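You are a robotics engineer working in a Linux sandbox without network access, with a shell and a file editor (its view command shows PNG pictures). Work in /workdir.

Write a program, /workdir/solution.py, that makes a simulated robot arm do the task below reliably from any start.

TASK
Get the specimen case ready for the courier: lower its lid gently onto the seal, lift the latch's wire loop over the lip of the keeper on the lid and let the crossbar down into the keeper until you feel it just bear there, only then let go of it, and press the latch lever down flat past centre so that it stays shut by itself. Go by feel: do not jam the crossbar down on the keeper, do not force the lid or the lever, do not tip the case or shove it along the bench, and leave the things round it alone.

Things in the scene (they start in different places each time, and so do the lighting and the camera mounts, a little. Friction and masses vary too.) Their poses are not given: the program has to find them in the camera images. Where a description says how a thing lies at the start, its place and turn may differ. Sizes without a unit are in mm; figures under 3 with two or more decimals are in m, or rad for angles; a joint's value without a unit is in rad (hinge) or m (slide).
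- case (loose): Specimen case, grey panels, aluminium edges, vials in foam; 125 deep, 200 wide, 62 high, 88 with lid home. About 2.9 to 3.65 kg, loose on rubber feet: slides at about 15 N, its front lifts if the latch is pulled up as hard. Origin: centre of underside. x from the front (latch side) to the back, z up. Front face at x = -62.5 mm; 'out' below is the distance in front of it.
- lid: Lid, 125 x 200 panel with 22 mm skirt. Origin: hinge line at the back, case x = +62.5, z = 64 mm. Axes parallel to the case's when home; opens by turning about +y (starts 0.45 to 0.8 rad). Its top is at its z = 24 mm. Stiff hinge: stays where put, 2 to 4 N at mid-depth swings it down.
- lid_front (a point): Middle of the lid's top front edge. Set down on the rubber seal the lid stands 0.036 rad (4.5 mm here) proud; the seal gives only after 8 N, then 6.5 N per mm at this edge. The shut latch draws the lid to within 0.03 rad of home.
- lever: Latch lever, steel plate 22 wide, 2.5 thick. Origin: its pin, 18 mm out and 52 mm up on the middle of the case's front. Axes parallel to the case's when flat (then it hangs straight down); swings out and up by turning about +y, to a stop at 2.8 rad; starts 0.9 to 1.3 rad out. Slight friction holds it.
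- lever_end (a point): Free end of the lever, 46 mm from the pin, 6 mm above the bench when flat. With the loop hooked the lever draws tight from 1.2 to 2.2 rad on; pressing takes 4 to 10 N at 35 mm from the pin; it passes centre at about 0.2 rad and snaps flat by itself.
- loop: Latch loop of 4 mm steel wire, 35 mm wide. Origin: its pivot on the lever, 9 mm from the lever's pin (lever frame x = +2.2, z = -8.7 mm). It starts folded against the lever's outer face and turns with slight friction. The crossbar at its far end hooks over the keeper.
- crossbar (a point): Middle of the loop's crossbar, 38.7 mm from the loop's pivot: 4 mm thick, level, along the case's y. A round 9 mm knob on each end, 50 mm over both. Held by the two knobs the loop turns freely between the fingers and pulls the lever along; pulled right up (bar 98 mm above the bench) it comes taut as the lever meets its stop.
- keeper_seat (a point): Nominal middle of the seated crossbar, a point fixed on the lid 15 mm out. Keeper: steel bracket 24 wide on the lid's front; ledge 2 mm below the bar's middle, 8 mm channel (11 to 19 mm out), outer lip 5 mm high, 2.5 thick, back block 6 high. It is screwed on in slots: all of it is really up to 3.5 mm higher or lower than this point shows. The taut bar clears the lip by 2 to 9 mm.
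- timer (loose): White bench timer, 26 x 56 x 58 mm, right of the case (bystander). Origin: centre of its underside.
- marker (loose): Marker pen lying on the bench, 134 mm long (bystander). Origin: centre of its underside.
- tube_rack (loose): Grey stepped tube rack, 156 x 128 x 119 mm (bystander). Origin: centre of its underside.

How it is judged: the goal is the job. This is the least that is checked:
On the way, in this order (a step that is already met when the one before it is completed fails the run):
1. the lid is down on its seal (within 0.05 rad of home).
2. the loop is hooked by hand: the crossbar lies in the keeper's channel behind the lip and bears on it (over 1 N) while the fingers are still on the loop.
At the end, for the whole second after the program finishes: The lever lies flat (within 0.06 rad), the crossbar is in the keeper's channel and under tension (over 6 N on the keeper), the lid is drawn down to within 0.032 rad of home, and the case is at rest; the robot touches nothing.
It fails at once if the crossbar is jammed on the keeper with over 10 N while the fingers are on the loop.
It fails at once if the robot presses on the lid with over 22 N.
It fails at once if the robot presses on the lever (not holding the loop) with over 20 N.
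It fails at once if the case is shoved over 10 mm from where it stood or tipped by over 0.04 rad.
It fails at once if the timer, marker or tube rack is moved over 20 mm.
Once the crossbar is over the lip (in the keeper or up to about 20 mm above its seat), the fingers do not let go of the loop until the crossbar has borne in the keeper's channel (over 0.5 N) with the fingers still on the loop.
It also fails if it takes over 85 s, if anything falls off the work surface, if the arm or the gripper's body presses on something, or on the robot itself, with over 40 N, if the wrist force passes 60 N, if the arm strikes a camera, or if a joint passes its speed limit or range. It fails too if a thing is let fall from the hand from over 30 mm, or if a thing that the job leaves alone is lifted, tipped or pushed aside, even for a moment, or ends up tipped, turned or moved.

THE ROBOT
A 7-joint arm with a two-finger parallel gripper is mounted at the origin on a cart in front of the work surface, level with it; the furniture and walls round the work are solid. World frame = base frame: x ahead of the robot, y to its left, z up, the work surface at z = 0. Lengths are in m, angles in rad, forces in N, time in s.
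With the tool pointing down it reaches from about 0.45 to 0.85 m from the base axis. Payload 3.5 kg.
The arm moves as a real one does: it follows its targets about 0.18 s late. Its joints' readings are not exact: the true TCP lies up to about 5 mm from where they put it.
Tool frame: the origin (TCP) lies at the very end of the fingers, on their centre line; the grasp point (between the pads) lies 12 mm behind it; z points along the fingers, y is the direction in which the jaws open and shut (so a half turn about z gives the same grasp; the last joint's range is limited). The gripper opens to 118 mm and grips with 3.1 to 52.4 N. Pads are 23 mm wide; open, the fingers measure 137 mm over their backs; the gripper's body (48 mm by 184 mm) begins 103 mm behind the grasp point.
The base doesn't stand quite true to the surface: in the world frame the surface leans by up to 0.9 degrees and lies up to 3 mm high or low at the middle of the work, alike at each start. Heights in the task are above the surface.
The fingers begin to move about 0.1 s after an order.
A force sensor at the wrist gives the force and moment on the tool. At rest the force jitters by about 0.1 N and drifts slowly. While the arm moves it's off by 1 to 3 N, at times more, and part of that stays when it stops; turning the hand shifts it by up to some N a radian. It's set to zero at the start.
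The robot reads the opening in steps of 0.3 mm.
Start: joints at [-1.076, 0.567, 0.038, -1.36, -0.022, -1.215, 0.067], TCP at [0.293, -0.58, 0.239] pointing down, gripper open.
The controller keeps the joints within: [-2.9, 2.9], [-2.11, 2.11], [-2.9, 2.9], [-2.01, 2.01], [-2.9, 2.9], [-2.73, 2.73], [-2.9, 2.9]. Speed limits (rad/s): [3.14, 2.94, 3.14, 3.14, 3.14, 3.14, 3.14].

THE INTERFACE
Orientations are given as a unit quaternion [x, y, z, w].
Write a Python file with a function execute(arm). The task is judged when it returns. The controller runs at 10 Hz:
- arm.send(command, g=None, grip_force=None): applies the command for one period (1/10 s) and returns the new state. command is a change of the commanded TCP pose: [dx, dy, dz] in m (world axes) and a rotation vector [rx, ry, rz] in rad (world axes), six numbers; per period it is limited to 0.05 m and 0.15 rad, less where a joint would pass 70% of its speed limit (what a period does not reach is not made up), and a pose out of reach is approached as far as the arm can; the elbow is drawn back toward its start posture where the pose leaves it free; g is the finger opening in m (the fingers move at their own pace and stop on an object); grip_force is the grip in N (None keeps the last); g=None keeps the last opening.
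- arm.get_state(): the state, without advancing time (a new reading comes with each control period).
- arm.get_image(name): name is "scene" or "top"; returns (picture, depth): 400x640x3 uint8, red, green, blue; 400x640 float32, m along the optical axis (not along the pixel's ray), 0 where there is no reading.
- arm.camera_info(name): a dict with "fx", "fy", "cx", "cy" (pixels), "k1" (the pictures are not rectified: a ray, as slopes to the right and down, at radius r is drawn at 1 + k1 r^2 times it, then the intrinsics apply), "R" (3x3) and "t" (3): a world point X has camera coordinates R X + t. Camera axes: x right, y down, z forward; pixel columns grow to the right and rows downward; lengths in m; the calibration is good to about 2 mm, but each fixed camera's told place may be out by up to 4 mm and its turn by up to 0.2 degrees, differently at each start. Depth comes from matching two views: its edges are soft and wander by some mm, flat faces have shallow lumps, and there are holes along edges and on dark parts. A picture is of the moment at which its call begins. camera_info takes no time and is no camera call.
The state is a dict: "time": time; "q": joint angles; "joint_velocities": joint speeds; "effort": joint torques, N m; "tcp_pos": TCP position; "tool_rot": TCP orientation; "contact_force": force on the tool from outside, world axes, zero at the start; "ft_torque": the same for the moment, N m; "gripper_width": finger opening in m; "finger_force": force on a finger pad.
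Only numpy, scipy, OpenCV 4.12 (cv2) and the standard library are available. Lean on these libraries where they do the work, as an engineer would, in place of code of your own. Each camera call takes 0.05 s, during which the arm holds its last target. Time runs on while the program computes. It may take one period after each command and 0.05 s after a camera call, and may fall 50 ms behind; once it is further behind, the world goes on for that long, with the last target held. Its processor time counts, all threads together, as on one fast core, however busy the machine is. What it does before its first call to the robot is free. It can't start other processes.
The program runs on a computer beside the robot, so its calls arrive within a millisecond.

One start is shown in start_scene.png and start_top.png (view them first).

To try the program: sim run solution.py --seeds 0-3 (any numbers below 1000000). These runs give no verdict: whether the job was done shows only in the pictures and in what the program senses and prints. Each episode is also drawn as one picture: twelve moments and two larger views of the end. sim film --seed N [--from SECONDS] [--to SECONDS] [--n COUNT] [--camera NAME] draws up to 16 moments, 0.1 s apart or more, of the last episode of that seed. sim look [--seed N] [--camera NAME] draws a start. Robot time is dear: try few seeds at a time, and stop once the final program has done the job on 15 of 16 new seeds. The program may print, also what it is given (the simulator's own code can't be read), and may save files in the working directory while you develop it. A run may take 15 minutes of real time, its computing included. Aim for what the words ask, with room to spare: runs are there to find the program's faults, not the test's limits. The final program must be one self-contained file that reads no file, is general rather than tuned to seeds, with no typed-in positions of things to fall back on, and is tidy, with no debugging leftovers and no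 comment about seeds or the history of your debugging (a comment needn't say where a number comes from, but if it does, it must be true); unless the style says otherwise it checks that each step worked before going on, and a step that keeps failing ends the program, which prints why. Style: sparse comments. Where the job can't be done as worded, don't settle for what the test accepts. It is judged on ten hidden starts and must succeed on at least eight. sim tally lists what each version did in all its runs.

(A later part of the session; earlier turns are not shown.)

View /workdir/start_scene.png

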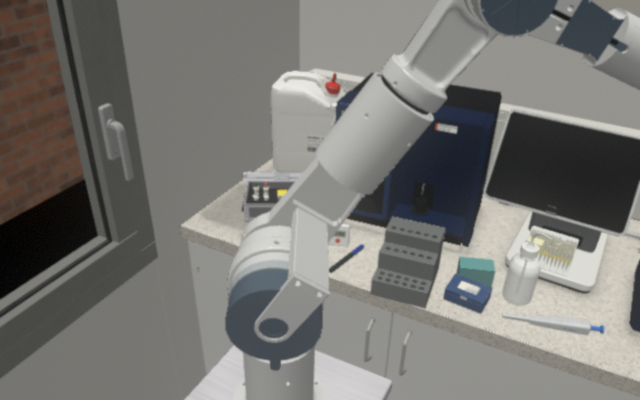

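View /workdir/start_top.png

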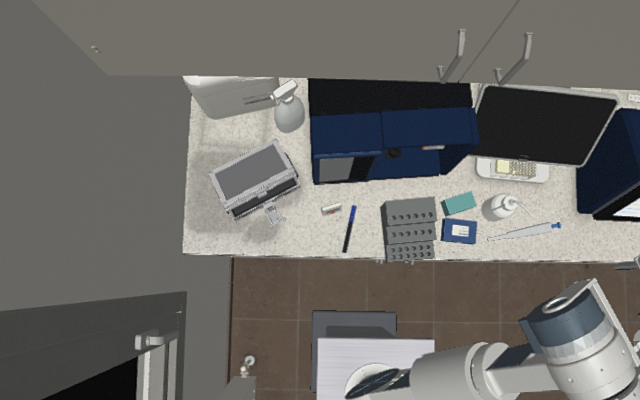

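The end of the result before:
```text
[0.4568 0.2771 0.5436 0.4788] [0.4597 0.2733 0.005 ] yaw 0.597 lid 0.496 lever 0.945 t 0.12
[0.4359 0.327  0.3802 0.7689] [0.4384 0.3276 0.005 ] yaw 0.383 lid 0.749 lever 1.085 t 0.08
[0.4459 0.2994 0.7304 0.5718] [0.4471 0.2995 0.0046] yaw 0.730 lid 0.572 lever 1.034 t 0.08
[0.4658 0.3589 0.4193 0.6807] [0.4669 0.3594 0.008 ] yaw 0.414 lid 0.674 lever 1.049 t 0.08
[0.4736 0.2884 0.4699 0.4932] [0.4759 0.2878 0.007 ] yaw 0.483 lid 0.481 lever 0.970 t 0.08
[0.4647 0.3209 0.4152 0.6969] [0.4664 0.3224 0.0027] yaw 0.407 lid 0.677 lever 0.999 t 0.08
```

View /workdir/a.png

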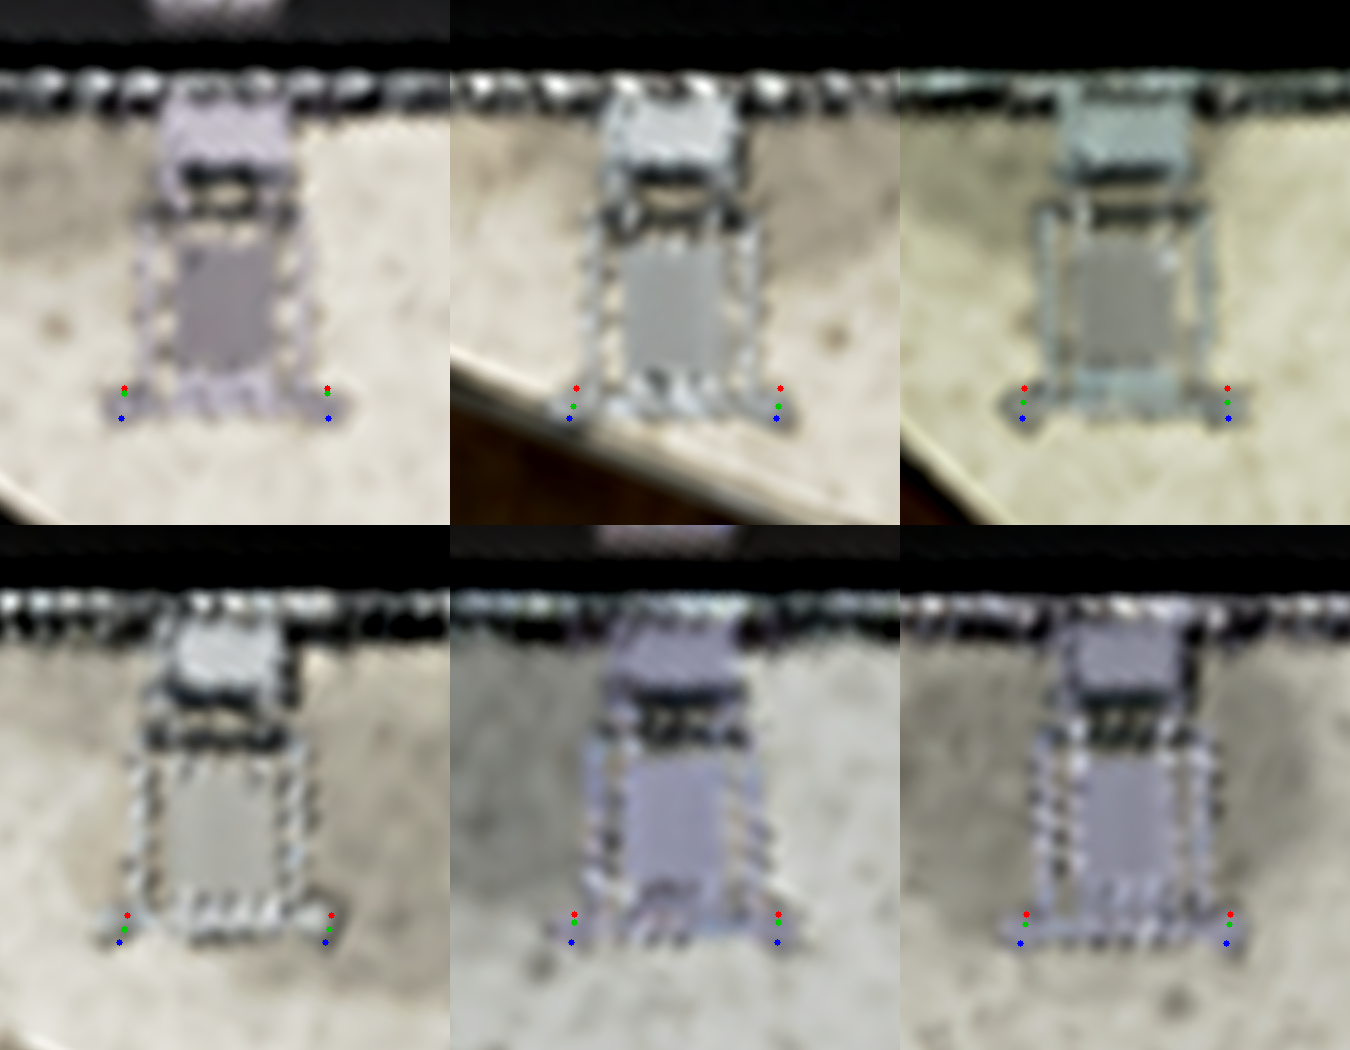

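```bash
cd /workdir; cat > p_log.py <<'E'

import pickle as _p, time as _t
_LOG=[];_IMG={}
_exec=execute
class _W:
    def __init__(s,a): s.a=a; s.tag=''
    def __getattr__(s,n): return getattr(s.a,n)
    def send(s,c,g=None,grip_force=None):
        st=s.a.send(c,g=g,grip_force=grip_force)
        import sys
        f=sys._getframe(1);names=[];h=None
        while f and f.f_code.co_name!='execute':
            names.append(f.f_code.co_name)
            if h is None and 'self' in f.f_locals and hasattr(f.f_locals['self'],'frame'): h=f.f_locals['self']
            f=f.f_back
        _LOG.append(dict(st,cmd=np.array(c),tag='/'.join(names[::-1])+s.tag,o=h.frame.origin.copy(),ax=h.frame.axes.copy(),tgt=h.pos.copy()))
        return st
    def get_image(s,n):
        r=s.a.get_image(n);_IMG.setdefault(n,[]).append(r);_IMG[n+'_i']=s.a.camera_info(n);return r
def execute(arm):
    try: _exec(_W(arm))
    finally:
        n='d/l_%d.pkl'%(_t.time()*1000);_p.dump(dict(_IMG,log=_LOG),open(n,'wb'));print(n)
E
cat > p_exp.py <<'E'
class Hand:
    def __init__(self, arm, frame):
        self.arm,self.frame=arm,frame
        self.state=arm.get_state()
        self.pos=self.state['tcp_pos'].copy();self.rot=Rotation.from_quat(self.state['tool_rot'])
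    def send(self,pos,rot=None,**k):
        rot=self.rot if rot is None else rot
        self.state=self.arm.send(np.r_[pos-self.pos,(rot*self.rot.inv()).as_rotvec()],**k)
        self.pos,self.rot=pos.copy(),rot
    def wait(self,n,**k):
        for _ in range(n): self.send(self.pos,**k)
    def line(self,p,v):
        a=self.pos.copy();b=self.frame.to_world(p);n=int(np.ceil(np.linalg.norm(b-a)/MM/v/DT-1e-6))
        for k in range(1,n+1): self.send(a+(b-a)*k/n)
    def here(self): return self.frame.to_local(self.pos)
def execute(arm):
    fr,al,th=locate(arm);print(fr.origin,al,th)
    h=Hand(arm,fr)
    down=Rotation.from_matrix(fr.axes@np.diag([1,-1,-1]))
    goal=fr.to_world([-40,0,240]);a=h.pos.copy();r0=h.rot;rv=(down*r0.inv()).as_rotvec()
    A=np.array([np.hypot(*a[:2]),np.arctan2(a[1],a[0]),a[2]]);B=np.array([np.hypot(*goal[:2]),np.arctan2(goal[1],goal[0]),goal[2]])
    for s in np.linspace(0,1,36)[1:]:
        s=s*s*(3-2*s);r,az,z=A+(B-A)*s;z+=.06*np.sin(np.pi*s);r-=.06*np.sin(np.pi*s)
        h.send(np.array([r*np.cos(az),r*np.sin(az),z]),Rotation.from_rotvec(rv*s)*r0)
        if 0.3<s<0.7: arm.get_image('scene')
    h.wait(8);arm.get_image('scene');arm.get_image('top')
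    arm.tag=':down';h.line([-50,0,100],80);h.wait(8,g=.07)
    for v in (10,3):
      for d in (X,-X,Y,-Y,Z,-Z):
        arm.tag=':%s %d'%(d,v);h.line(h.here()+d*v*1.5,v);h.wait(6)
    arm.tag=':bench';h.line([-95,0,100],60);h.wait(2,g=0);h.line([-95,0,14],60);h.wait(8)
    f0=h.state['contact_force'][2]
    for _ in range(70):
        h.line(h.here()-.4*Z,4)
        if h.state['contact_force'][2]-f0>6:break
    h.wait(8);h.line(h.here()+3*Z,3);h.wait(5);h.line(h.here()+100*Z,60)
E
cat p_head.py p_vis.py p_exp.py p_log.py > exp.py; sim run exp.py --seeds 3
cat > show.py <<'E'
import pickle,sys,glob,numpy as np
from scipy.spatial.transform import Rotation as R
f=sys.argv[1] if len(sys.argv)>1 and sys.argv[1]!='-' else sorted(glob.glob('d/l_*'))[-1]
t0=float(sys.argv[2]) if len(sys.argv)>2 else 0;t1=float(sys.argv[3]) if len(sys.argv)>3 else 99
st=int(sys.argv[4]) if len(sys.argv)>4 else 1
L=pickle.load(open(f,'rb'))['log'];last=None
F=lambda v,p=1:' '.join('%6.*f'%(p,x) for x in v)
for s in L[::st]:
    if not t0<=s['time']<=t1: continue
    if s['tag']!=last: print('--',s['tag'],'q',F(s['q'],2));last=s['tag']
    p=(s['tcp_pos']-s['o'])@s['ax']*1e3;e=(s['tgt']-s['tcp_pos'])@s['ax']*1e3
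    print('%.1f|%s|%s|%s|%.1f %.1f'%(s['time'],F(p,2),F(e,2),F(s['contact_force']@s['ax']),s['gripper_width']*1e3,s['finger_force']))
E
python3 show.py - 0 30
```

```text
seed 3: ran (45.53 s, 0.13 s of it while the program computed)
  peaks (forces smoothed over 0.04 s; joint_speed as a share of its limit): {'wrist_N': 17.8, 'joint_speed': 0.16}
  printed:
    [0.45962955 0.27331617 0.00497802] 0.4969080691894948 0.9171963372476156
    d/l_1799214448640.pkl
seed 3 drawn, picture: /workdir/pics/film_7_3.png
1 run
-- send q  -1.08   0.57   0.04  -1.36  -0.02  -1.22   0.07
0.6|-619.91 -610.84 229.20| -0.00   0.01  -0.02|  -0.1    0.1    0.1|118.0 0.0
0.7|-619.86 -610.84 229.19|  2.56   0.50   0.50|  -0.6    0.1   -0.1|118.0 0.0
0.8|-616.51 -610.69 229.95|  6.86   1.85   1.20|  -0.2    0.3   -1.1|118.0 0.0
0.9|-607.24 -608.10 231.88|  9.84   1.88   1.63|  -1.1   -0.3   -0.6|118.0 0.0
1.0|-592.34 -604.88 235.12| 11.38   2.57   1.57|  -0.6    0.4   -1.5|118.0 0.0
1.1|-573.64 -600.39 238.97| 12.82   3.52   1.65|  -0.1    0.2   -1.1|118.0 0.0
1.2|-552.01 -594.32 243.26| 14.51   4.65   1.95|  -0.5    0.6    0.2|118.0 0.0
1.3|-527.73 -586.65 248.10| 16.16   6.15   2.26|  -0.7   -0.6    0.2|118.0 0.0
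1.4|-501.22 -577.13 253.37| 17.63   7.94   2.53|   0.4   -0.3    0.6|118.0 0.0
1.5|-472.78 -565.60 259.02| 18.64   9.98   2.70|  -1.5   -1.0   -0.7|118.0 0.0
1.6|-442.98 -551.95 264.88| 19.18  12.17   2.75|  -1.4   -0.4    0.1|118.0 0.0
1.7|-412.31 -536.13 270.77| 19.21  14.41   2.66|   0.7   -2.1    0.9|118.0 0.0
1.8|-381.60 -517.33 276.48| 19.10  15.78   2.47|  -1.5   -1.5    0.1|118.0 0.0
2.0|-340.48 -489.08 284.11|  8.02   9.62  -0.12|   0.5   -0.3   -0.0|118.0 0.0
2.1|-309.80 -464.45 288.66|  6.50   8.75  -0.30|  -1.1   -0.0    0.3|118.0 0.0
2.3|-281.41 -439.47 292.35|  6.14   8.94  -0.44|   0.2   -0.2   -0.0|118.0 0.0
2.4|-254.35 -413.34 295.22|  5.75   9.12  -0.73|  -0.9   -0.3    1.2|118.0 0.0
2.6|-228.98 -385.99 297.07|  5.58   8.96  -1.04|  -0.4   -0.3   -1.6|118.0 0.0
2.7|-205.56 -357.58 297.83|  5.80   8.37  -1.36|   0.3    0.1    0.2|118.0 0.0
2.9|-184.29 -328.49 297.49|  6.55   7.51  -1.69|  -1.5    0.2   -0.8|118.0 0.0
3.0|-163.48 -300.16 296.10|  6.10   7.63  -2.01|  -1.4    0.1   -0.8|118.0 0.0
3.2|-144.41 -271.68 293.70|  5.71   7.61  -2.30|  -1.2    0.9   -0.8|118.0 0.0
3.3|-127.11 -243.44 290.45|  5.36   7.65  -2.57|  -1.0   -0.9   -0.5|118.0 0.0
3.4|-115.80 -223.60 287.55|  9.28  15.72  -3.87|  -2.2    0.9    0.4|118.0 0.0
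3.5|-102.63 -198.58 283.58|  9.56  18.02  -4.60|  -0.9    1.5   -0.5|118.0 0.0
3.6|-90.04 -172.12 279.60|  8.68  18.03  -5.65|  -0.5   -0.1   -0.8|118.0 0.0
3.7|-79.03 -146.13 275.97|  7.63  17.41  -7.17|  -0.9    0.4    0.7|118.0 0.0
3.8|-69.63 -121.25 272.17|  6.52  16.51  -8.48|  -0.1    1.1   -0.4|118.0 0.0
3.9|-61.91 -97.86 267.28|  5.52  15.38  -8.50|  -0.3    0.9    0.5|118.0 0.0
4.0|-55.71 -76.26 262.42|  4.59  14.03  -8.19|  -1.3   -0.2   -0.3|118.0 0.0
4.1|-50.88 -56.76 258.02|  3.75  12.43  -7.87|  -0.6    0.3   -1.0|118.0 0.0
4.2|-47.18 -39.40 254.14|  2.95  10.34  -7.47|  -0.2    0.3   -1.0|118.0 0.0
4.3|-44.15 -23.55 250.88|  1.93   6.83  -7.05|  -2.4   -0.3   -1.2|118.0 0.0
4.4|-41.71 -10.78 247.91|  0.77   3.19  -6.17|  -1.4    1.4    0.1|118.0 0.0
4.5|-40.80  -4.61 244.70|  0.57   2.67  -4.25|  -1.5    1.2   -0.7|118.0 0.0
-- wait/send q   0.31   0.25   0.35  -1.83  -0.09  -1.08   0.10
4.6|-40.93  -2.09 242.15|  0.93   2.09  -2.15|  -1.2    1.3   -0.4|118.0 0.0
4.7|-41.77  -1.89 240.49|  1.77   1.89  -0.49|  -1.2    0.6   -0.4|118.0 0.0
4.8|-43.20  -1.30 239.14|  3.20   1.30   0.86|  -1.1    1.3   -0.5|118.0 0.0
4.9|-42.80  -1.02 239.24|  2.80   1.02   0.76|  -1.3    0.7   -0.6|118.0 0.0
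5.0|-41.66  -0.80 239.93|  1.66   0.80   0.07|  -1.2    0.5   -0.8|118.0 0.0
5.1|-41.07  -0.61 240.25|  1.07   0.61  -0.25|  -1.1    0.2   -0.5|118.0 0.0
5.2|-40.72  -0.48 240.45|  0.72   0.48  -0.45|  -1.2    0.5   -0.7|118.0 0.0
5.3|-40.49  -0.40 240.57|  0.49   0.40  -0.57|  -0.9    0.6   -0.6|118.0 0.0
-- line/send:down q   0.40   0.27   0.24  -1.81  -0.06  -1.08   0.07
5.5|-39.92  -0.29 240.42| -0.08   0.29  -0.42|  -1.2    0.7   -0.7|118.0 0.0
5.6|-37.29  -0.14 238.61| -3.26   0.14  -6.39|  -1.4    0.3   -0.2|118.0 0.0
5.7|-36.81  -0.33 232.54| -4.31   0.33  -8.10|  -1.3    0.6    0.8|118.0 0.0
5.8|-39.17  -0.36 223.72| -2.50   0.36  -7.05|  -1.4    0.4   -0.7|118.0 0.0
5.9|-40.64  -0.29 215.35| -1.58   0.29  -6.46|  -0.9    1.1   -0.1|118.0 0.0
6.0|-41.68  -0.23 207.33| -1.10   0.23  -6.22|  -1.6    0.9   -0.2|118.0 0.0
6.1|-42.52  -0.23 199.44| -0.81   0.23  -6.10|  -1.5    0.2   -0.3|118.0 0.0
6.2|-43.27  -0.24 191.57| -0.62   0.24  -6.01|  -2.2    0.9    0.0|118.0 0.0
6.3|-43.93  -0.22 183.75| -0.52   0.22  -5.97|  -1.5    0.9   -1.0|118.0 0.0
6.4|-44.56  -0.23 175.93| -0.44   0.23  -5.93|  -1.3    0.2   -0.6|118.0 0.0
6.5|-45.16  -0.24 168.14| -0.40   0.24  -5.92|  -1.7    1.1   -0.0|118.0 0.0
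6.6|-45.72  -0.23 160.35| -0.39   0.23  -5.91|  -0.3    1.0   -0.1|118.0 0.0
6.7|-46.31  -0.24 152.55| -0.35   0.24  -5.88|  -0.9    0.7   -0.2|118.0 0.0
6.8|-46.87  -0.23 144.78| -0.35   0.23  -5.89|  -1.8    1.0   -0.7|118.0 0.0
6.9|-47.43  -0.22 137.00| -0.35   0.22  -5.89|  -1.2    0.4   -0.4|118.0 0.0
7.0|-47.99  -0.22 129.22| -0.35   0.22  -5.88|  -1.5   -0.0   -0.5|118.0 0.0
7.1|-48.55  -0.21 121.43| -0.34   0.21  -5.88|  -0.7    0.2   -1.6|118.0 0.0
7.2|-49.11  -0.20 113.66| -0.33   0.20  -5.88|  -1.0   -0.2   -0.6|118.0 0.0
-- wait/send:down q   0.56   0.45   0.04  -1.97  -0.02  -0.74   0.02
7.3|-49.79  -0.22 106.12| -0.21   0.22  -6.12|  -2.2    0.7   -0.3|118.0 0.0
7.4|-50.44  -0.26 101.80|  0.44   0.26  -1.80|  -1.3    0.6   -1.1|103.6 0.0
7.5|-50.31  -0.16 100.93|  0.31   0.16  -0.93|  -1.3    0.4   -0.7|81.4 0.0
7.6|-50.54  -0.20 100.85|  0.54   0.20  -0.85|  -1.2    0.4   -0.5|71.5 0.0
7.7|-51.07  -0.26 100.62|  1.07   0.26  -0.62|  -1.3    0.2   -0.3|70.1 0.0
7.8|-51.64  -0.28 100.27|  1.64   0.28  -0.27|  -1.3    0.3   -0.6|70.1 0.0
7.9|-52.18  -0.29  99.93|  2.18   0.29   0.07|  -1.3    0.5   -0.2|70.1 0.0
8.0|-52.67  -0.28  99.65|  2.67   0.28   0.35|  -1.4    0.4   -0.3|70.1 0.0
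-- line/send:[1. 0. 0.] 10 q   0.59   0.46   0.01  -1.97   0.00  -0.73  -0.01
8.1|-52.19  -0.28  99.79|  2.19   0.28   0.21|  -2.0    0.3   -0.4|70.1 0.0
8.2|-50.31  -0.27 100.28|  1.31   0.27  -0.28|  -1.5    0.7   -0.5|70.1 0.0
8.3|-48.53  -0.27 100.47|  0.53   0.27  -0.47|  -1.3    0.2   -0.5|70.1 0.0
8.4|-46.86  -0.27 100.55| -0.14   0.27  -0.55|  -1.5    0.2   -0.3|70.1 0.0
8.5|-45.69  -0.29 100.61| -0.31   0.29  -0.61|  -1.5    0.5   -0.7|70.1 0.0
8.6|-45.16  -0.29 100.66|  0.16   0.29  -0.66|  -1.3    0.9   -1.0|70.1 0.0
8.7|-44.37  -0.28 100.69|  0.37   0.28  -0.69|  -1.4    0.9   -0.8|70.1 0.0
8.8|-43.50  -0.26 100.72|  0.50   0.26  -0.72|  -1.5    0.9   -0.3|70.1 0.0
8.9|-42.60  -0.27 100.73|  0.60   0.27  -0.73|  -1.3    0.6   -0.5|70.1 0.0
9.0|-41.66  -0.27 100.73|  0.66   0.27  -0.73|  -1.0    0.8   -0.8|70.1 0.0
9.1|-40.69  -0.27 100.74|  0.69   0.27  -0.74|  -1.3    0.5   -0.8|70.1 0.0
9.2|-39.72  -0.26 100.74|  0.72   0.26  -0.74|  -1.5    0.7   -0.6|70.1 0.0
9.3|-38.73  -0.27 100.75|  0.73   0.27  -0.75|  -1.8    0.7   -0.4|70.1 0.0
9.4|-37.75  -0.27 100.74|  0.75   0.27  -0.74|  -1.7    0.9   -0.5|70.1 0.0
9.5|-36.74  -0.27 100.75|  0.74   0.27  -0.75|  -1.6    0.7   -0.0|70.1 0.0
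-- wait/send:[1. 0. 0.] 10 q   0.61   0.49  -0.03  -1.92   0.03  -0.75  -0.03
9.6|-35.78  -0.27 100.73|  0.78   0.27  -0.73|  -1.5    0.7   -0.3|70.1 0.0
9.7|-35.29  -0.26 100.70|  0.29   0.26  -0.70|  -1.4    0.5   -0.3|70.1 0.0
9.8|-35.17  -0.28 100.72|  0.17   0.28  -0.72|  -1.5    0.5   -0.3|70.1 0.0
9.9|-35.12  -0.27 100.76|  0.12   0.27  -0.76|  -1.7    0.4   -0.1|70.1 0.0
10.0|-35.10  -0.27 100.78|  0.10   0.27  -0.78|  -1.4    0.7   -0.4|70.1 0.0
10.1|-35.10  -0.27 100.77|  0.10   0.27  -0.77|  -1.6    0.6   -0.1|70.1 0.0
-- line/send:[-1. -0. -0.] 10 q   0.62   0.49  -0.04  -1.91   0.03  -0.75  -0.04
10.2|-35.14  -0.26 100.75|  0.14   0.26  -0.75|  -1.6    0.4   -0.4|70.1 0.0
10.3|-35.31  -0.26 100.82| -0.69   0.26  -0.82|  -1.4    0.5   -0.4|70.1 0.0
10.4|-35.52  -0.26 100.89| -1.48   0.26  -0.89|  -1.6    0.9   -0.5|70.1 0.0
10.5|-35.71  -0.25 100.98| -2.29   0.25  -0.98|  -1.5    0.7   -0.3|70.1 0.0
10.6|-36.47  -0.25 100.83| -2.53   0.25  -0.83|  -1.4    0.7   -0.6|70.1 0.0
10.7|-39.42  -0.22  99.75| -0.58   0.22   0.25|  -0.9    0.2   -0.9|70.1 0.0
10.8|-40.74  -0.26  99.49| -0.26   0.26   0.51|  -1.4    0.9   -0.4|70.1 0.0
10.9|-41.59  -0.27 100.08| -0.41   0.27  -0.08|  -1.3    0.5   -0.1|70.1 0.0
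11.0|-42.49  -0.26 100.50| -0.51   0.26  -0.50|  -1.3    0.6   -0.4|70.1 0.0
11.1|-43.45  -0.26 100.67| -0.55   0.26  -0.67|  -1.0    0.4   -0.6|70.1 0.0
11.2|-44.45  -0.26 100.71| -0.55   0.26  -0.71|  -1.5    0.4   -0.2|70.1 0.0
11.3|-45.44  -0.27 100.73| -0.56   0.27  -0.73|  -1.3    0.6   -0.7|70.1 0.0
11.4|-46.45  -0.27 100.74| -0.55   0.27  -0.74|  -1.3    0.7   -0.6|70.1 0.0
11.5|-47.45  -0.27 100.75| -0.55   0.27  -0.75|  -1.5    0.9   -0.7|70.1 0.0
11.6|-48.45  -0.27 100.75| -0.55   0.27  -0.75|  -1.5    0.7   -0.4|70.1 0.0
-- wait/send:[-1. -0. -0.] 10 q   0.64   0.48  -0.07  -1.94   0.06  -0.73  -0.06
11.7|-49.41  -0.27 100.76| -0.59   0.27  -0.76|  -1.4    0.7   -0.8|70.1 0.0
11.8|-49.89  -0.28 100.80| -0.11   0.28  -0.80|  -1.6    0.5   -0.7|70.1 0.0
11.9|-50.01  -0.26 100.81|  0.01   0.26  -0.81|  -1.2    0.4   -0.8|70.1 0.0
12.0|-50.06  -0.25 100.84|  0.06   0.25  -0.84|  -1.4    0.6   -0.7|70.1 0.0
12.1|-50.15  -0.26 100.86|  0.15   0.26  -0.86|  -1.3    0.6   -0.7|70.1 0.0
12.2|-50.19  -0.27 100.90|  0.19   0.27  -0.90|  -1.5    0.5   -0.6|70.1 0.0
-- line/send:[0. 1. 0.] 10 q   0.64   0.48  -0.07  -1.94   0.06  -0.73  -0.06
12.3|-50.25  -0.24 100.93|  0.25   0.24  -0.93|  -1.3    0.4   -0.7|70.1 0.0
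12.4|-50.28   0.21 100.95|  0.28   0.79  -0.95|  -1.4    0.6   -0.7|70.1 0.0
12.5|-50.27   1.10 100.97|  0.27   0.90  -0.97|  -1.4    0.8   -0.5|70.1 0.0
12.6|-50.26   2.10 100.98|  0.26   0.90  -0.98|  -1.1    0.5   -0.7|70.1 0.0
12.7|-50.25   3.10 101.01|  0.25   0.90  -1.01|  -1.4    0.5   -0.7|70.1 0.0
12.8|-50.26   4.12 101.01|  0.26   0.88  -1.01|  -1.7    0.6   -0.4|70.1 0.0
12.9|-50.24   5.09 101.04|  0.24   0.91  -1.04|  -1.0    0.7   -0.8|70.1 0.0
13.0|-50.24   6.09 101.05|  0.24   0.91  -1.05|  -1.2    0.5   -0.6|70.1 0.0
13.1|-50.22   7.08 101.07|  0.22   0.92  -1.07|  -1.5    0.5   -0.3|70.1 0.0
13.2|-50.21   8.07 101.09|  0.21   0.93  -1.09|  -1.6    0.4   -0.6|70.1 0.0
13.3|-50.22   9.08 101.10|  0.22   0.92  -1.10|  -1.6    0.7   -0.5|70.1 0.0
13.4|-50.21  10.09 101.11|  0.21   0.91  -1.11|  -1.1    0.2   -0.6|70.1 0.0
13.5|-50.20  11.06 101.12|  0.20   0.94  -1.12|  -1.3    0.6   -0.9|70.1 0.0
13.6|-50.18  12.08 101.13|  0.18   0.92  -1.13|  -1.0    0.5   -0.7|70.1 0.0
13.7|-50.18  13.09 101.15|  0.18   0.91  -1.15|  -1.4    0.3   -0.5|70.1 0.0
-- wait/send:[0. 1. 0.] 10 q   0.68   0.48  -0.08  -1.94   0.06  -0.73  -0.04
13.8|-50.18  14.05 101.15|  0.18   0.95  -1.15|  -1.1    0.5   -0.2|70.1 0.0
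13.9|-50.18  14.60 101.17|  0.18   0.40  -1.17|  -1.4    0.6   -0.4|70.1 0.0
14.0|-50.23  14.72 101.18|  0.23   0.28  -1.18|  -1.4    0.7   -0.2|70.1 0.0
14.1|-50.33  14.69 100.99|  0.33   0.31  -0.99|  -1.3    0.8   -0.3|70.1 0.0
14.2|-50.49  14.68 100.63|  0.49   0.32  -0.63|  -1.1    0.6   -0.5|70.1 0.0
14.3|-50.55  14.69 100.52|  0.55   0.31  -0.52|  -1.2    0.9   -0.2|70.1 0.0
-- line/send:[-0. -1. -0.] 10 q   0.68   0.48  -0.08  -1.94   0.07  -0.73  -0.04
14.4|-50.59  14.66 100.53|  0.59   0.34  -0.53|  -0.9    0.6   -0.3|70.1 0.0
14.5|-50.63  14.53 100.53|  0.63  -0.53  -0.53|  -1.3    0.8   -0.5|70.1 0.0
14.6|-50.68  14.41 100.48|  0.68  -1.41  -0.48|  -1.5    0.8   -0.5|70.1 0.0
14.7|-50.74  14.29 100.42|  0.74  -2.29  -0.42|  -1.4    1.1   -0.4|70.1 0.0
14.8|-50.81  13.66 100.37|  0.81  -2.66  -0.37|  -1.9    0.8   -0.4|70.1 0.0
14.9|-50.93  12.04 100.33|  0.93  -2.04  -0.33|  -1.7    0.7   -0.3|70.1 0.0
15.0|-51.07  10.31 100.28|  1.07  -1.31  -0.28|  -1.9    0.6   -0.9|70.1 0.0
15.1|-51.18   8.81 100.23|  1.18  -0.81  -0.23|  -1.4    0.7   -0.4|70.1 0.0
15.2|-50.64   7.54 100.45|  0.64  -0.54  -0.45|  -1.8    0.5   -0.3|70.1 0.0
15.3|-50.12   6.44 100.65|  0.12  -0.44  -0.65|  -1.2    0.6   -0.6|70.1 0.0
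15.4|-50.02   5.37 100.69|  0.02  -0.37  -0.69|  -1.3    0.4   -0.4|70.1 0.0
15.5|-49.93   4.35 100.72| -0.07  -0.35  -0.72|  -1.3    0.2   -0.7|70.1 0.0
15.6|-49.87   3.35 100.72| -0.13  -0.35  -0.72|  -0.9    0.4   -0.1|70.1 0.0
15.7|-49.81   2.35 100.74| -0.19  -0.35  -0.74|  -0.8    0.1   -0.4|70.1 0.0
15.8|-49.78   1.36 100.74| -0.22  -0.36  -0.74|  -1.0    0.1   -0.4|70.1 0.0
-- wait/send:[-0. -1. -0.] 10 q   0.66   0.48  -0.09  -1.94   0.07  -0.73  -0.07
15.9|-49.73   0.40 100.75| -0.27  -0.40  -0.75|  -1.3    0.3    0.0|70.1 0.0
16.0|-49.70  -0.15 100.76| -0.30   0.15  -0.76|  -1.5    0.4   -0.4|70.1 0.0
16.1|-49.70  -0.28 100.74| -0.30   0.28  -0.74|  -1.2    0.2   -0.3|70.1 0.0
16.2|-49.70  -0.31 100.75| -0.30   0.31  -0.75|  -1.2    0.2   -0.2|70.1 0.0
16.3|-49.68  -0.36 100.76| -0.32   0.36  -0.76|  -1.3    0.3   -0.3|70.1 0.0
16.4|-49.69  -0.42 100.76| -0.31   0.42  -0.76|  -1.5    0.6   -0.1|70.1 0.0
-- line/send:[0. 0. 1.] 10 q   0.65   0.48  -0.09  -1.94   0.07  -0.73  -0.07
16.5|-49.67  -0.47 100.77| -0.33   0.47  -0.77|  -1.4    0.4   -0.3|70.1 0.0
16.6|-49.38  -0.57 100.91| -0.62   0.57   0.09|  -1.3    0.6   -0.3|70.1 0.0
16.7|-50.02  -0.63 101.14|  0.02   0.63   0.86|  -1.6    0.4   -0.7|70.1 0.0
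16.8|-50.43  -0.71 101.40|  0.43   0.71   1.60|  -1.4    0.6   -0.8|70.1 0.0
16.9|-50.75  -0.76 101.83|  0.75   0.76   2.17|  -1.3    1.1   -0.5|70.1 0.0
17.0|-50.61  -0.79 103.41|  0.61   0.79   1.59|  -1.1    0.7   -0.1|70.1 0.0
17.1|-50.36  -0.83 105.22|  0.36   0.83   0.78|  -1.0    0.7   -0.5|70.1 0.0
17.2|-50.23  -0.86 106.69|  0.23   0.86   0.31|  -0.8    0.3   -0.5|70.1 0.0
17.3|-50.21  -0.89 107.87|  0.21   0.89   0.13|  -1.2    0.5   -0.5|70.1 0.0
17.4|-50.21  -0.91 108.94|  0.21   0.91   0.06|  -1.5    0.8   -0.4|70.1 0.0
17.5|-50.20  -0.93 109.98|  0.20   0.93   0.02|  -1.4    0.5   -0.8|70.1 0.0
17.6|-50.21  -0.81 110.99|  0.21   0.81   0.01|  -1.2    0.3   -0.5|70.1 0.0
17.7|-50.18  -0.28 112.00|  0.18   0.28   0.00|  -0.9    0.6   -0.5|70.1 0.0
17.8|-50.15   0.08 113.00|  0.15  -0.08   0.00|  -1.0    0.9   -0.4|70.1 0.0
17.9|-50.11  -0.11 114.05|  0.11   0.11  -0.05|  -0.9    0.6   -0.5|70.1 0.0
-- wait/send:[0. 0. 1.] 10 q   0.66   0.46  -0.09  -1.93   0.07  -0.77  -0.07
18.0|-50.09  -0.12 115.03|  0.09   0.12  -0.03|  -1.4    0.3   -0.2|70.1 0.0
18.1|-50.06  -0.16 115.59|  0.06   0.16  -0.59|  -1.3    0.1   -0.3|70.1 0.0
18.2|-50.09  -0.18 115.70|  0.09   0.18  -0.70|  -1.2    0.2   -0.4|70.1 0.0
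18.3|-50.11  -0.22 115.72|  0.11   0.22  -0.72|  -1.1    0.3   -0.2|70.1 0.0
18.4|-50.11  -0.23 115.72|  0.11   0.23  -0.72|  -1.1    0.1   -0.3|70.1 0.0
18.5|-50.11  -0.25 115.73|  0.11   0.25  -0.73|  -1.1    0.1   -0.3|70.1 0.0
-- line/send:[-0. -0. -1.] 10 q   0.66   0.46  -0.09  -1.93   0.07  -0.77  -0.07
18.6|-50.11  -0.25 115.73|  0.11   0.25  -0.73|  -1.2   -0.0   -0.4|70.1 0.0
18.7|-50.11  -0.26 115.73|  0.11   0.26  -1.73|  -1.0    0.1   -0.3|70.1 0.0
18.8|-50.12  -0.31 115.73|  0.12   0.31  -2.73|  -0.9   -0.1   -0.5|70.1 0.0
18.9|-50.11  -0.35 115.75|  0.11   0.35  -3.75|  -1.8    0.1   -0.3|70.1 0.0
19.0|-48.64  -0.51 115.50| -1.36   0.51  -4.50|  -1.5    0.3   -0.0|70.1 0.0
19.1|-47.86  -0.67 114.12| -2.14   0.67  -4.12|  -1.3    0.7   -0.5|70.1 0.0
19.2|-47.31  -0.81 112.55| -2.69   0.81  -3.55|  -1.2    0.4   -0.0|70.1 0.0
19.3|-48.42  -0.95 110.64| -1.58   0.95  -2.64|  -1.5    0.4   -0.2|70.1 0.0
19.4|-49.16  -1.10 109.12| -0.84   1.10  -2.12|  -1.5    0.4   -0.1|70.1 0.0
19.5|-49.54  -0.83 107.83| -0.46   0.83  -1.83|  -1.3    0.2   -0.3|70.1 0.0
19.6|-49.74  -0.35 106.67| -0.26   0.35  -1.67|  -1.2    0.3   -0.3|70.1 0.0
19.7|-49.86  -0.16 105.56| -0.14   0.16  -1.56|  -1.2    0.4   -0.0|70.1 0.0
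19.8|-49.94  -0.08 104.49| -0.06   0.08  -1.49|  -1.0    0.1   -0.2|70.1 0.0
19.9|-49.98  -0.02 103.44| -0.02   0.02  -1.44|  -1.2    0.9    0.1|70.1 0.0
20.0|-50.01   0.03 102.41|  0.01  -0.03  -1.41|  -1.2    1.0    0.1|70.1 0.0
-- wait/send:[-0. -0. -1.] 10 q   0.66   0.48  -0.09  -1.94   0.07  -0.74  -0.07
20.1|-50.06  -0.09 101.45|  0.06   0.09  -1.45|  -1.3    0.6   -0.4|70.1 0.0
20.2|-50.20  -0.50 100.94|  0.20   0.50  -0.94|  -1.5    0.7   -0.1|70.1 0.0
20.3|-50.14  -0.48 100.83|  0.14   0.48  -0.83|  -1.6    0.8   -0.1|70.1 0.0
20.4|-50.12  -0.47 100.82|  0.12   0.47  -0.82|  -1.6    0.7   -0.1|70.1 0.0
20.5|-50.12  -0.48 100.81|  0.12   0.48  -0.81|  -1.6    0.9   -0.3|70.1 0.0
20.6|-50.13  -0.48 100.81|  0.13   0.48  -0.81|  -1.6    0.7   -0.3|70.1 0.0
-- line/send:[1. 0. 0.] 3 q   0.66   0.48  -0.09  -1.94   0.07  -0.73  -0.07
20.7|-50.13  -0.47 100.81|  0.13   0.47  -0.81|  -1.7    0.8   -0.2|70.1 0.0
20.8|-50.13  -0.48 100.81|  0.43   0.48  -0.81|  -1.7    0.8   -0.4|70.1 0.0
20.9|-50.14  -0.48 100.79|  0.74   0.48  -0.79|  -1.5    0.6    0.1|70.1 0.0
21.0|-50.29  -0.49 100.34|  1.19   0.49  -0.34|  -1.3    0.8   -0.2|70.1 0.0
21.1|-50.40  -0.50 100.04|  1.60   0.50  -0.04|  -1.4    0.7   -0.2|70.1 0.0
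21.2|-50.45  -0.50  99.88|  1.95   0.50   0.12|  -1.3    0.7   -0.3|70.1 0.0
21.3|-50.50  -0.51  99.73|  2.30   0.51   0.27|  -1.6    0.6   -0.3|70.1 0.0
21.4|-50.16  -0.51  99.73|  2.26   0.51   0.27|  -1.5    0.9   -0.3|70.1 0.0
21.5|-48.56  -0.52 100.24|  0.96   0.52  -0.24|  -1.5    0.7   -0.4|70.1 0.0
21.6|-47.54  -0.52 100.50|  0.24   0.52  -0.50|  -1.6    0.7   -0.3|70.1 0.0
21.7|-47.06  -0.51 100.64|  0.06   0.51  -0.64|  -1.2    0.4   -0.1|70.1 0.0
21.8|-47.02  -0.47 100.71|  0.32   0.47  -0.71|  -1.5    0.5    0.1|70.1 0.0
21.9|-46.75  -0.47 100.78|  0.35   0.47  -0.78|  -1.4    0.5    0.2|70.1 0.0
22.0|-46.47  -0.44 100.83|  0.37   0.44  -0.83|  -1.2    0.4   -0.3|70.1 0.0
22.1|-46.07   0.31 100.75|  0.27  -0.31  -0.75|  -1.4    0.4   -0.5|70.1 0.0
-- wait/send:[1. 0. 0.] 3 q   0.66   0.49  -0.09  -1.93   0.07  -0.74  -0.07
22.2|-45.75   0.60 100.71|  0.25  -0.60  -0.71|  -1.4    0.4   -0.2|70.1 0.0
22.3|-45.62   0.67 100.70|  0.12  -0.67  -0.70|  -1.3    0.7   -0.3|70.1 0.0
22.4|-45.58   0.53 100.72|  0.08  -0.53  -0.72|  -1.4    0.7   -0.2|70.1 0.0
22.5|-45.60   0.15 100.72|  0.10  -0.15  -0.72|  -1.3    0.2   -0.4|70.1 0.0
22.6|-45.61  -0.05 100.73|  0.11   0.05  -0.73|  -1.3    0.5   -0.2|70.1 0.0
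22.7|-45.62  -0.11 100.73|  0.12   0.11  -0.73|  -1.4    0.5   -0.2|70.1 0.0
-- line/send:[-1. -0. -0.] 3 q   0.66   0.49  -0.09  -1.93   0.07  -0.74  -0.07
22.8|-45.62  -0.13 100.72|  0.12   0.13  -0.72|  -1.3    0.5   -0.3|70.1 0.0
22.9|-45.63  -0.14 100.74| -0.17   0.14  -0.74|  -1.3    0.4   -0.4|70.1 0.0
23.0|-45.64  -0.14 100.72| -0.46   0.14  -0.72|  -1.4    0.6   -0.2|70.1 0.0
23.1|-45.63  -0.13 100.73| -0.77   0.13  -0.73|  -1.4    0.6   -0.4|70.1 0.0
23.2|-45.62  -0.13 100.73| -1.08   0.13  -0.73|  -1.1    0.6   -0.3|70.1 0.0
23.3|-45.62  -0.14 100.73| -1.38   0.14  -0.73|  -1.3    0.5   -0.3|70.1 0.0
23.4|-45.62  -0.12 100.73| -1.68   0.12  -0.73|  -1.2    0.4   -0.4|70.1 0.0
23.5|-45.71  -0.14 100.69| -1.89   0.14  -0.69|  -0.7    0.5   -0.1|70.1 0.0
23.6|-47.32  -0.14 100.03| -0.58   0.14  -0.03|  -1.0    0.3   -0.2|70.1 0.0
23.7|-48.46  -0.13  99.56|  0.26   0.13   0.44|  -0.9    0.7   -0.1|70.1 0.0
23.8|-49.07  -0.12  99.77|  0.57   0.12   0.23|  -1.3    1.0   -0.1|70.1 0.0
23.9|-48.78  -0.21 100.22| -0.02   0.21  -0.22|  -1.0    0.9    0.0|70.1 0.0
24.0|-49.09  -0.78 100.56| -0.01   0.78  -0.56|  -1.0    0.6   -0.2|70.1 0.0
24.1|-49.35  -0.79 100.70| -0.05   0.79  -0.70|  -1.1    0.7   -0.4|70.1 0.0
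24.2|-49.62  -0.69 100.74| -0.08   0.69  -0.74|  -1.2    0.8   -0.3|70.1 0.0
-- wait/send:[-1. -0. -0.] 3 q   0.66   0.48  -0.09  -1.94   0.07  -0.74  -0.08
24.3|-49.89  -0.67 100.77| -0.11   0.67  -0.77|  -1.2    1.0   -0.4|70.1 0.0
24.4|-50.02  -0.69 100.81|  0.02   0.69  -0.81|  -1.4    1.0   -0.2|70.1 0.0
24.5|-50.07  -0.39 100.77|  0.07   0.39  -0.77|  -1.0    0.8   -0.1|70.1 0.0
24.6|-50.09  -0.34 100.75|  0.09   0.34  -0.75|  -1.3    0.7   -0.4|70.1 0.0
24.7|-50.09  -0.32 100.75|  0.09   0.32  -0.75|  -1.1    0.7   -0.3|70.1 0.0
24.8|-50.10  -0.29 100.75|  0.10   0.29  -0.75|  -1.2    0.7   -0.1|70.1 0.0
-- line/send:[0. 1. 0.] 3 q   0.66   0.48  -0.09  -1.94   0.07  -0.74  -0.08
24.9|-50.10  -0.27 100.74|  0.10   0.27  -0.74|  -1.1    0.7   -0.4|70.1 0.0
25.0|-50.10  -0.26 100.73|  0.10   0.56  -0.73|  -1.0    0.7   -0.3|70.1 0.0
25.1|-50.12  -0.01 100.72|  0.12   0.61  -0.72|  -1.0    0.9   -0.4|70.1 0.0
25.2|-50.10   0.43 100.71|  0.10   0.47  -0.71|  -0.9    1.0   -0.5|70.1 0.0
25.3|-50.12   0.77 100.69|  0.12   0.43  -0.69|  -1.2    0.5   -0.1|70.1 0.0
25.4|-50.11   1.06 100.68|  0.11   0.44  -0.68|  -1.2    0.7   -0.2|70.1 0.0
25.5|-50.12   1.34 100.66|  0.12   0.46  -0.66|  -1.2    0.5   -0.5|70.1 0.0
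25.6|-50.12   1.61 100.65|  0.12   0.49  -0.65|  -1.2    0.4   -0.5|70.1 0.0
25.7|-50.13   1.90 100.64|  0.13   0.50  -0.64|  -1.5    0.7   -0.3|70.1 0.0
25.8|-50.13   2.20 100.62|  0.13   0.50  -0.62|  -1.2    0.6   -0.2|70.1 0.0
25.9|-50.05   2.50 100.88|  0.05   0.50  -0.88|  -1.2    0.3   -0.3|70.1 0.0
26.0|-50.00   2.81 101.02|  0.00   0.49  -1.02|  -1.4    0.6   -0.5|70.1 0.0
26.1|-50.03   3.12 100.99|  0.03   0.48  -0.99|  -0.9    0.8   -0.4|70.1 0.0
26.2|-50.05   3.61 100.96|  0.05   0.29  -0.96|  -1.0    0.9   -0.5|70.1 0.0
26.3|-50.06   3.92 100.94|  0.06   0.28  -0.94|  -1.2    0.5   -0.6|70.1 0.0
-- wait/send:[0. 1. 0.] 3 q   0.67   0.48  -0.09  -1.94   0.08  -0.74  -0.07
26.4|-50.07   4.21 100.94|  0.07   0.29  -0.94|  -1.2    0.6   -0.4|70.1 0.0
26.5|-50.07   4.37 100.93|  0.07   0.13  -0.93|  -1.0    0.7   -0.5|70.1 0.0
26.6|-50.08   4.41 100.92|  0.08   0.09  -0.92|  -1.0    0.7   -0.6|70.1 0.0
26.7|-50.08   4.42 100.92|  0.08   0.08  -0.92|  -1.1    0.6   -0.6|70.1 0.0
26.8|-50.08   4.42 100.92|  0.08   0.08  -0.92|  -1.1    0.8   -0.6|70.1 0.0
26.9|-50.09   4.42 100.92|  0.09   0.08  -0.92|  -1.1    0.5   -0.6|70.1 0.0
-- line/send:[-0. -1. -0.] 3 q   0.67   0.48  -0.09  -1.94   0.08  -0.74  -0.07
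27.0|-50.07   4.42 100.92|  0.07   0.08  -0.92|  -1.1    0.6   -0.6|70.1 0.0
27.1|-50.08   4.42 100.92|  0.08  -0.22  -0.92|  -1.2    0.6   -0.5|70.1 0.0
27.2|-50.08   4.42 100.92|  0.08  -0.52  -0.92|  -1.2    0.5   -0.5|70.1 0.0
27.3|-50.07   4.42 100.92|  0.07  -0.82  -0.92|  -1.1    0.6   -0.6|70.1 0.0
27.4|-50.07   4.41 100.92|  0.07  -1.11  -0.92|  -1.2    0.7   -0.8|70.1 0.0
27.5|-50.07   4.42 100.92|  0.07  -1.42  -0.92|  -1.3    0.7   -0.6|70.1 0.0
27.6|-50.07   4.42 100.92|  0.07  -1.72  -0.92|  -1.1    0.5   -0.8|70.1 0.0
27.7|-50.08   4.26 100.93|  0.08  -1.86  -0.93|  -1.2    0.3   -0.6|70.1 0.0
27.8|-50.14   3.45 100.92|  0.14  -1.35  -0.92|  -1.4    0.3   -0.7|70.1 0.0
27.9|-50.19   2.63 100.93|  0.19  -0.83  -0.93|  -1.1    0.1   -0.5|70.1 0.0
28.0|-50.22   1.97 100.95|  0.22  -0.47  -0.95|  -1.5    0.7   -0.6|70.1 0.0
28.1|-50.26   1.49 100.94|  0.26  -0.29  -0.94|  -1.4    0.5   -0.6|70.1 0.0
28.2|-50.28   1.09 100.95|  0.28  -0.19  -0.95|  -1.5    0.5   -0.7|70.1 0.0
28.3|-50.41   0.26 101.01|  0.41   0.34  -1.01|  -1.3    0.4   -0.3|70.1 0.0
28.4|-50.42  -0.07 101.02|  0.42   0.37  -1.02|  -1.1    0.4   -0.5|70.1 0.0
-- wait/send:[-0. -1. -0.] 3 q   0.66   0.48  -0.10  -1.94   0.08  -0.74  -0.08
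28.5|-50.44  -0.33 101.02|  0.44   0.33  -1.02|  -1.1    0.5   -0.5|70.1 0.0
28.6|-50.45  -0.49 101.02|  0.45   0.49  -1.02|  -1.2    0.4   -0.7|70.1 0.0
28.7|-50.46  -0.52 101.02|  0.46   0.52  -1.02|  -1.0    0.4   -0.4|70.1 0.0
28.8|-50.46  -0.51 101.02|  0.46   0.51  -1.02|  -1.0    0.6   -0.6|70.1 0.0
28.9|-50.45  -0.53 101.02|  0.45   0.53  -1.02|  -1.1    0.5   -0.6|70.1 0.0
29.0|-50.46  -0.53 101.02|  0.46   0.53  -1.02|  -1.1    0.4   -0.4|70.1 0.0
-- line/send:[0. 0. 1.] 3 q   0.66   0.48  -0.10  -1.94   0.08  -0.74  -0.08
29.1|-50.51  -0.52 100.86|  0.51   0.52  -0.86|  -1.1    0.7   -0.4|70.1 0.0
29.2|-50.57  -0.76 100.66|  0.57   0.76  -0.36|  -1.1    0.6   -0.6|70.1 0.0
29.3|-50.57  -0.77 100.66|  0.57   0.77  -0.06|  -1.2    0.5   -0.4|70.1 0.0
29.4|-50.58  -0.78 100.66|  0.58   0.78   0.24|  -1.0    0.5   -0.4|70.1 0.0
29.5|-50.58  -0.77 100.65|  0.58   0.77   0.55|  -1.2    0.7   -0.5|70.1 0.0
29.6|-50.57  -0.77 100.66|  0.57   0.77   0.84|  -1.0    0.7   -0.5|70.1 0.0
29.7|-50.61  -0.77 100.66|  0.61   0.77   1.14|  -0.7    0.8   -0.3|70.1 0.0
29.8|-50.86  -0.70 100.94|  0.86   0.70   1.16|  -1.1    0.8   -0.4|70.1 0.0
29.9|-50.59  -0.66 101.24|  0.59   0.66   1.16|  -0.9    0.5   -0.1|70.1 0.0
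```

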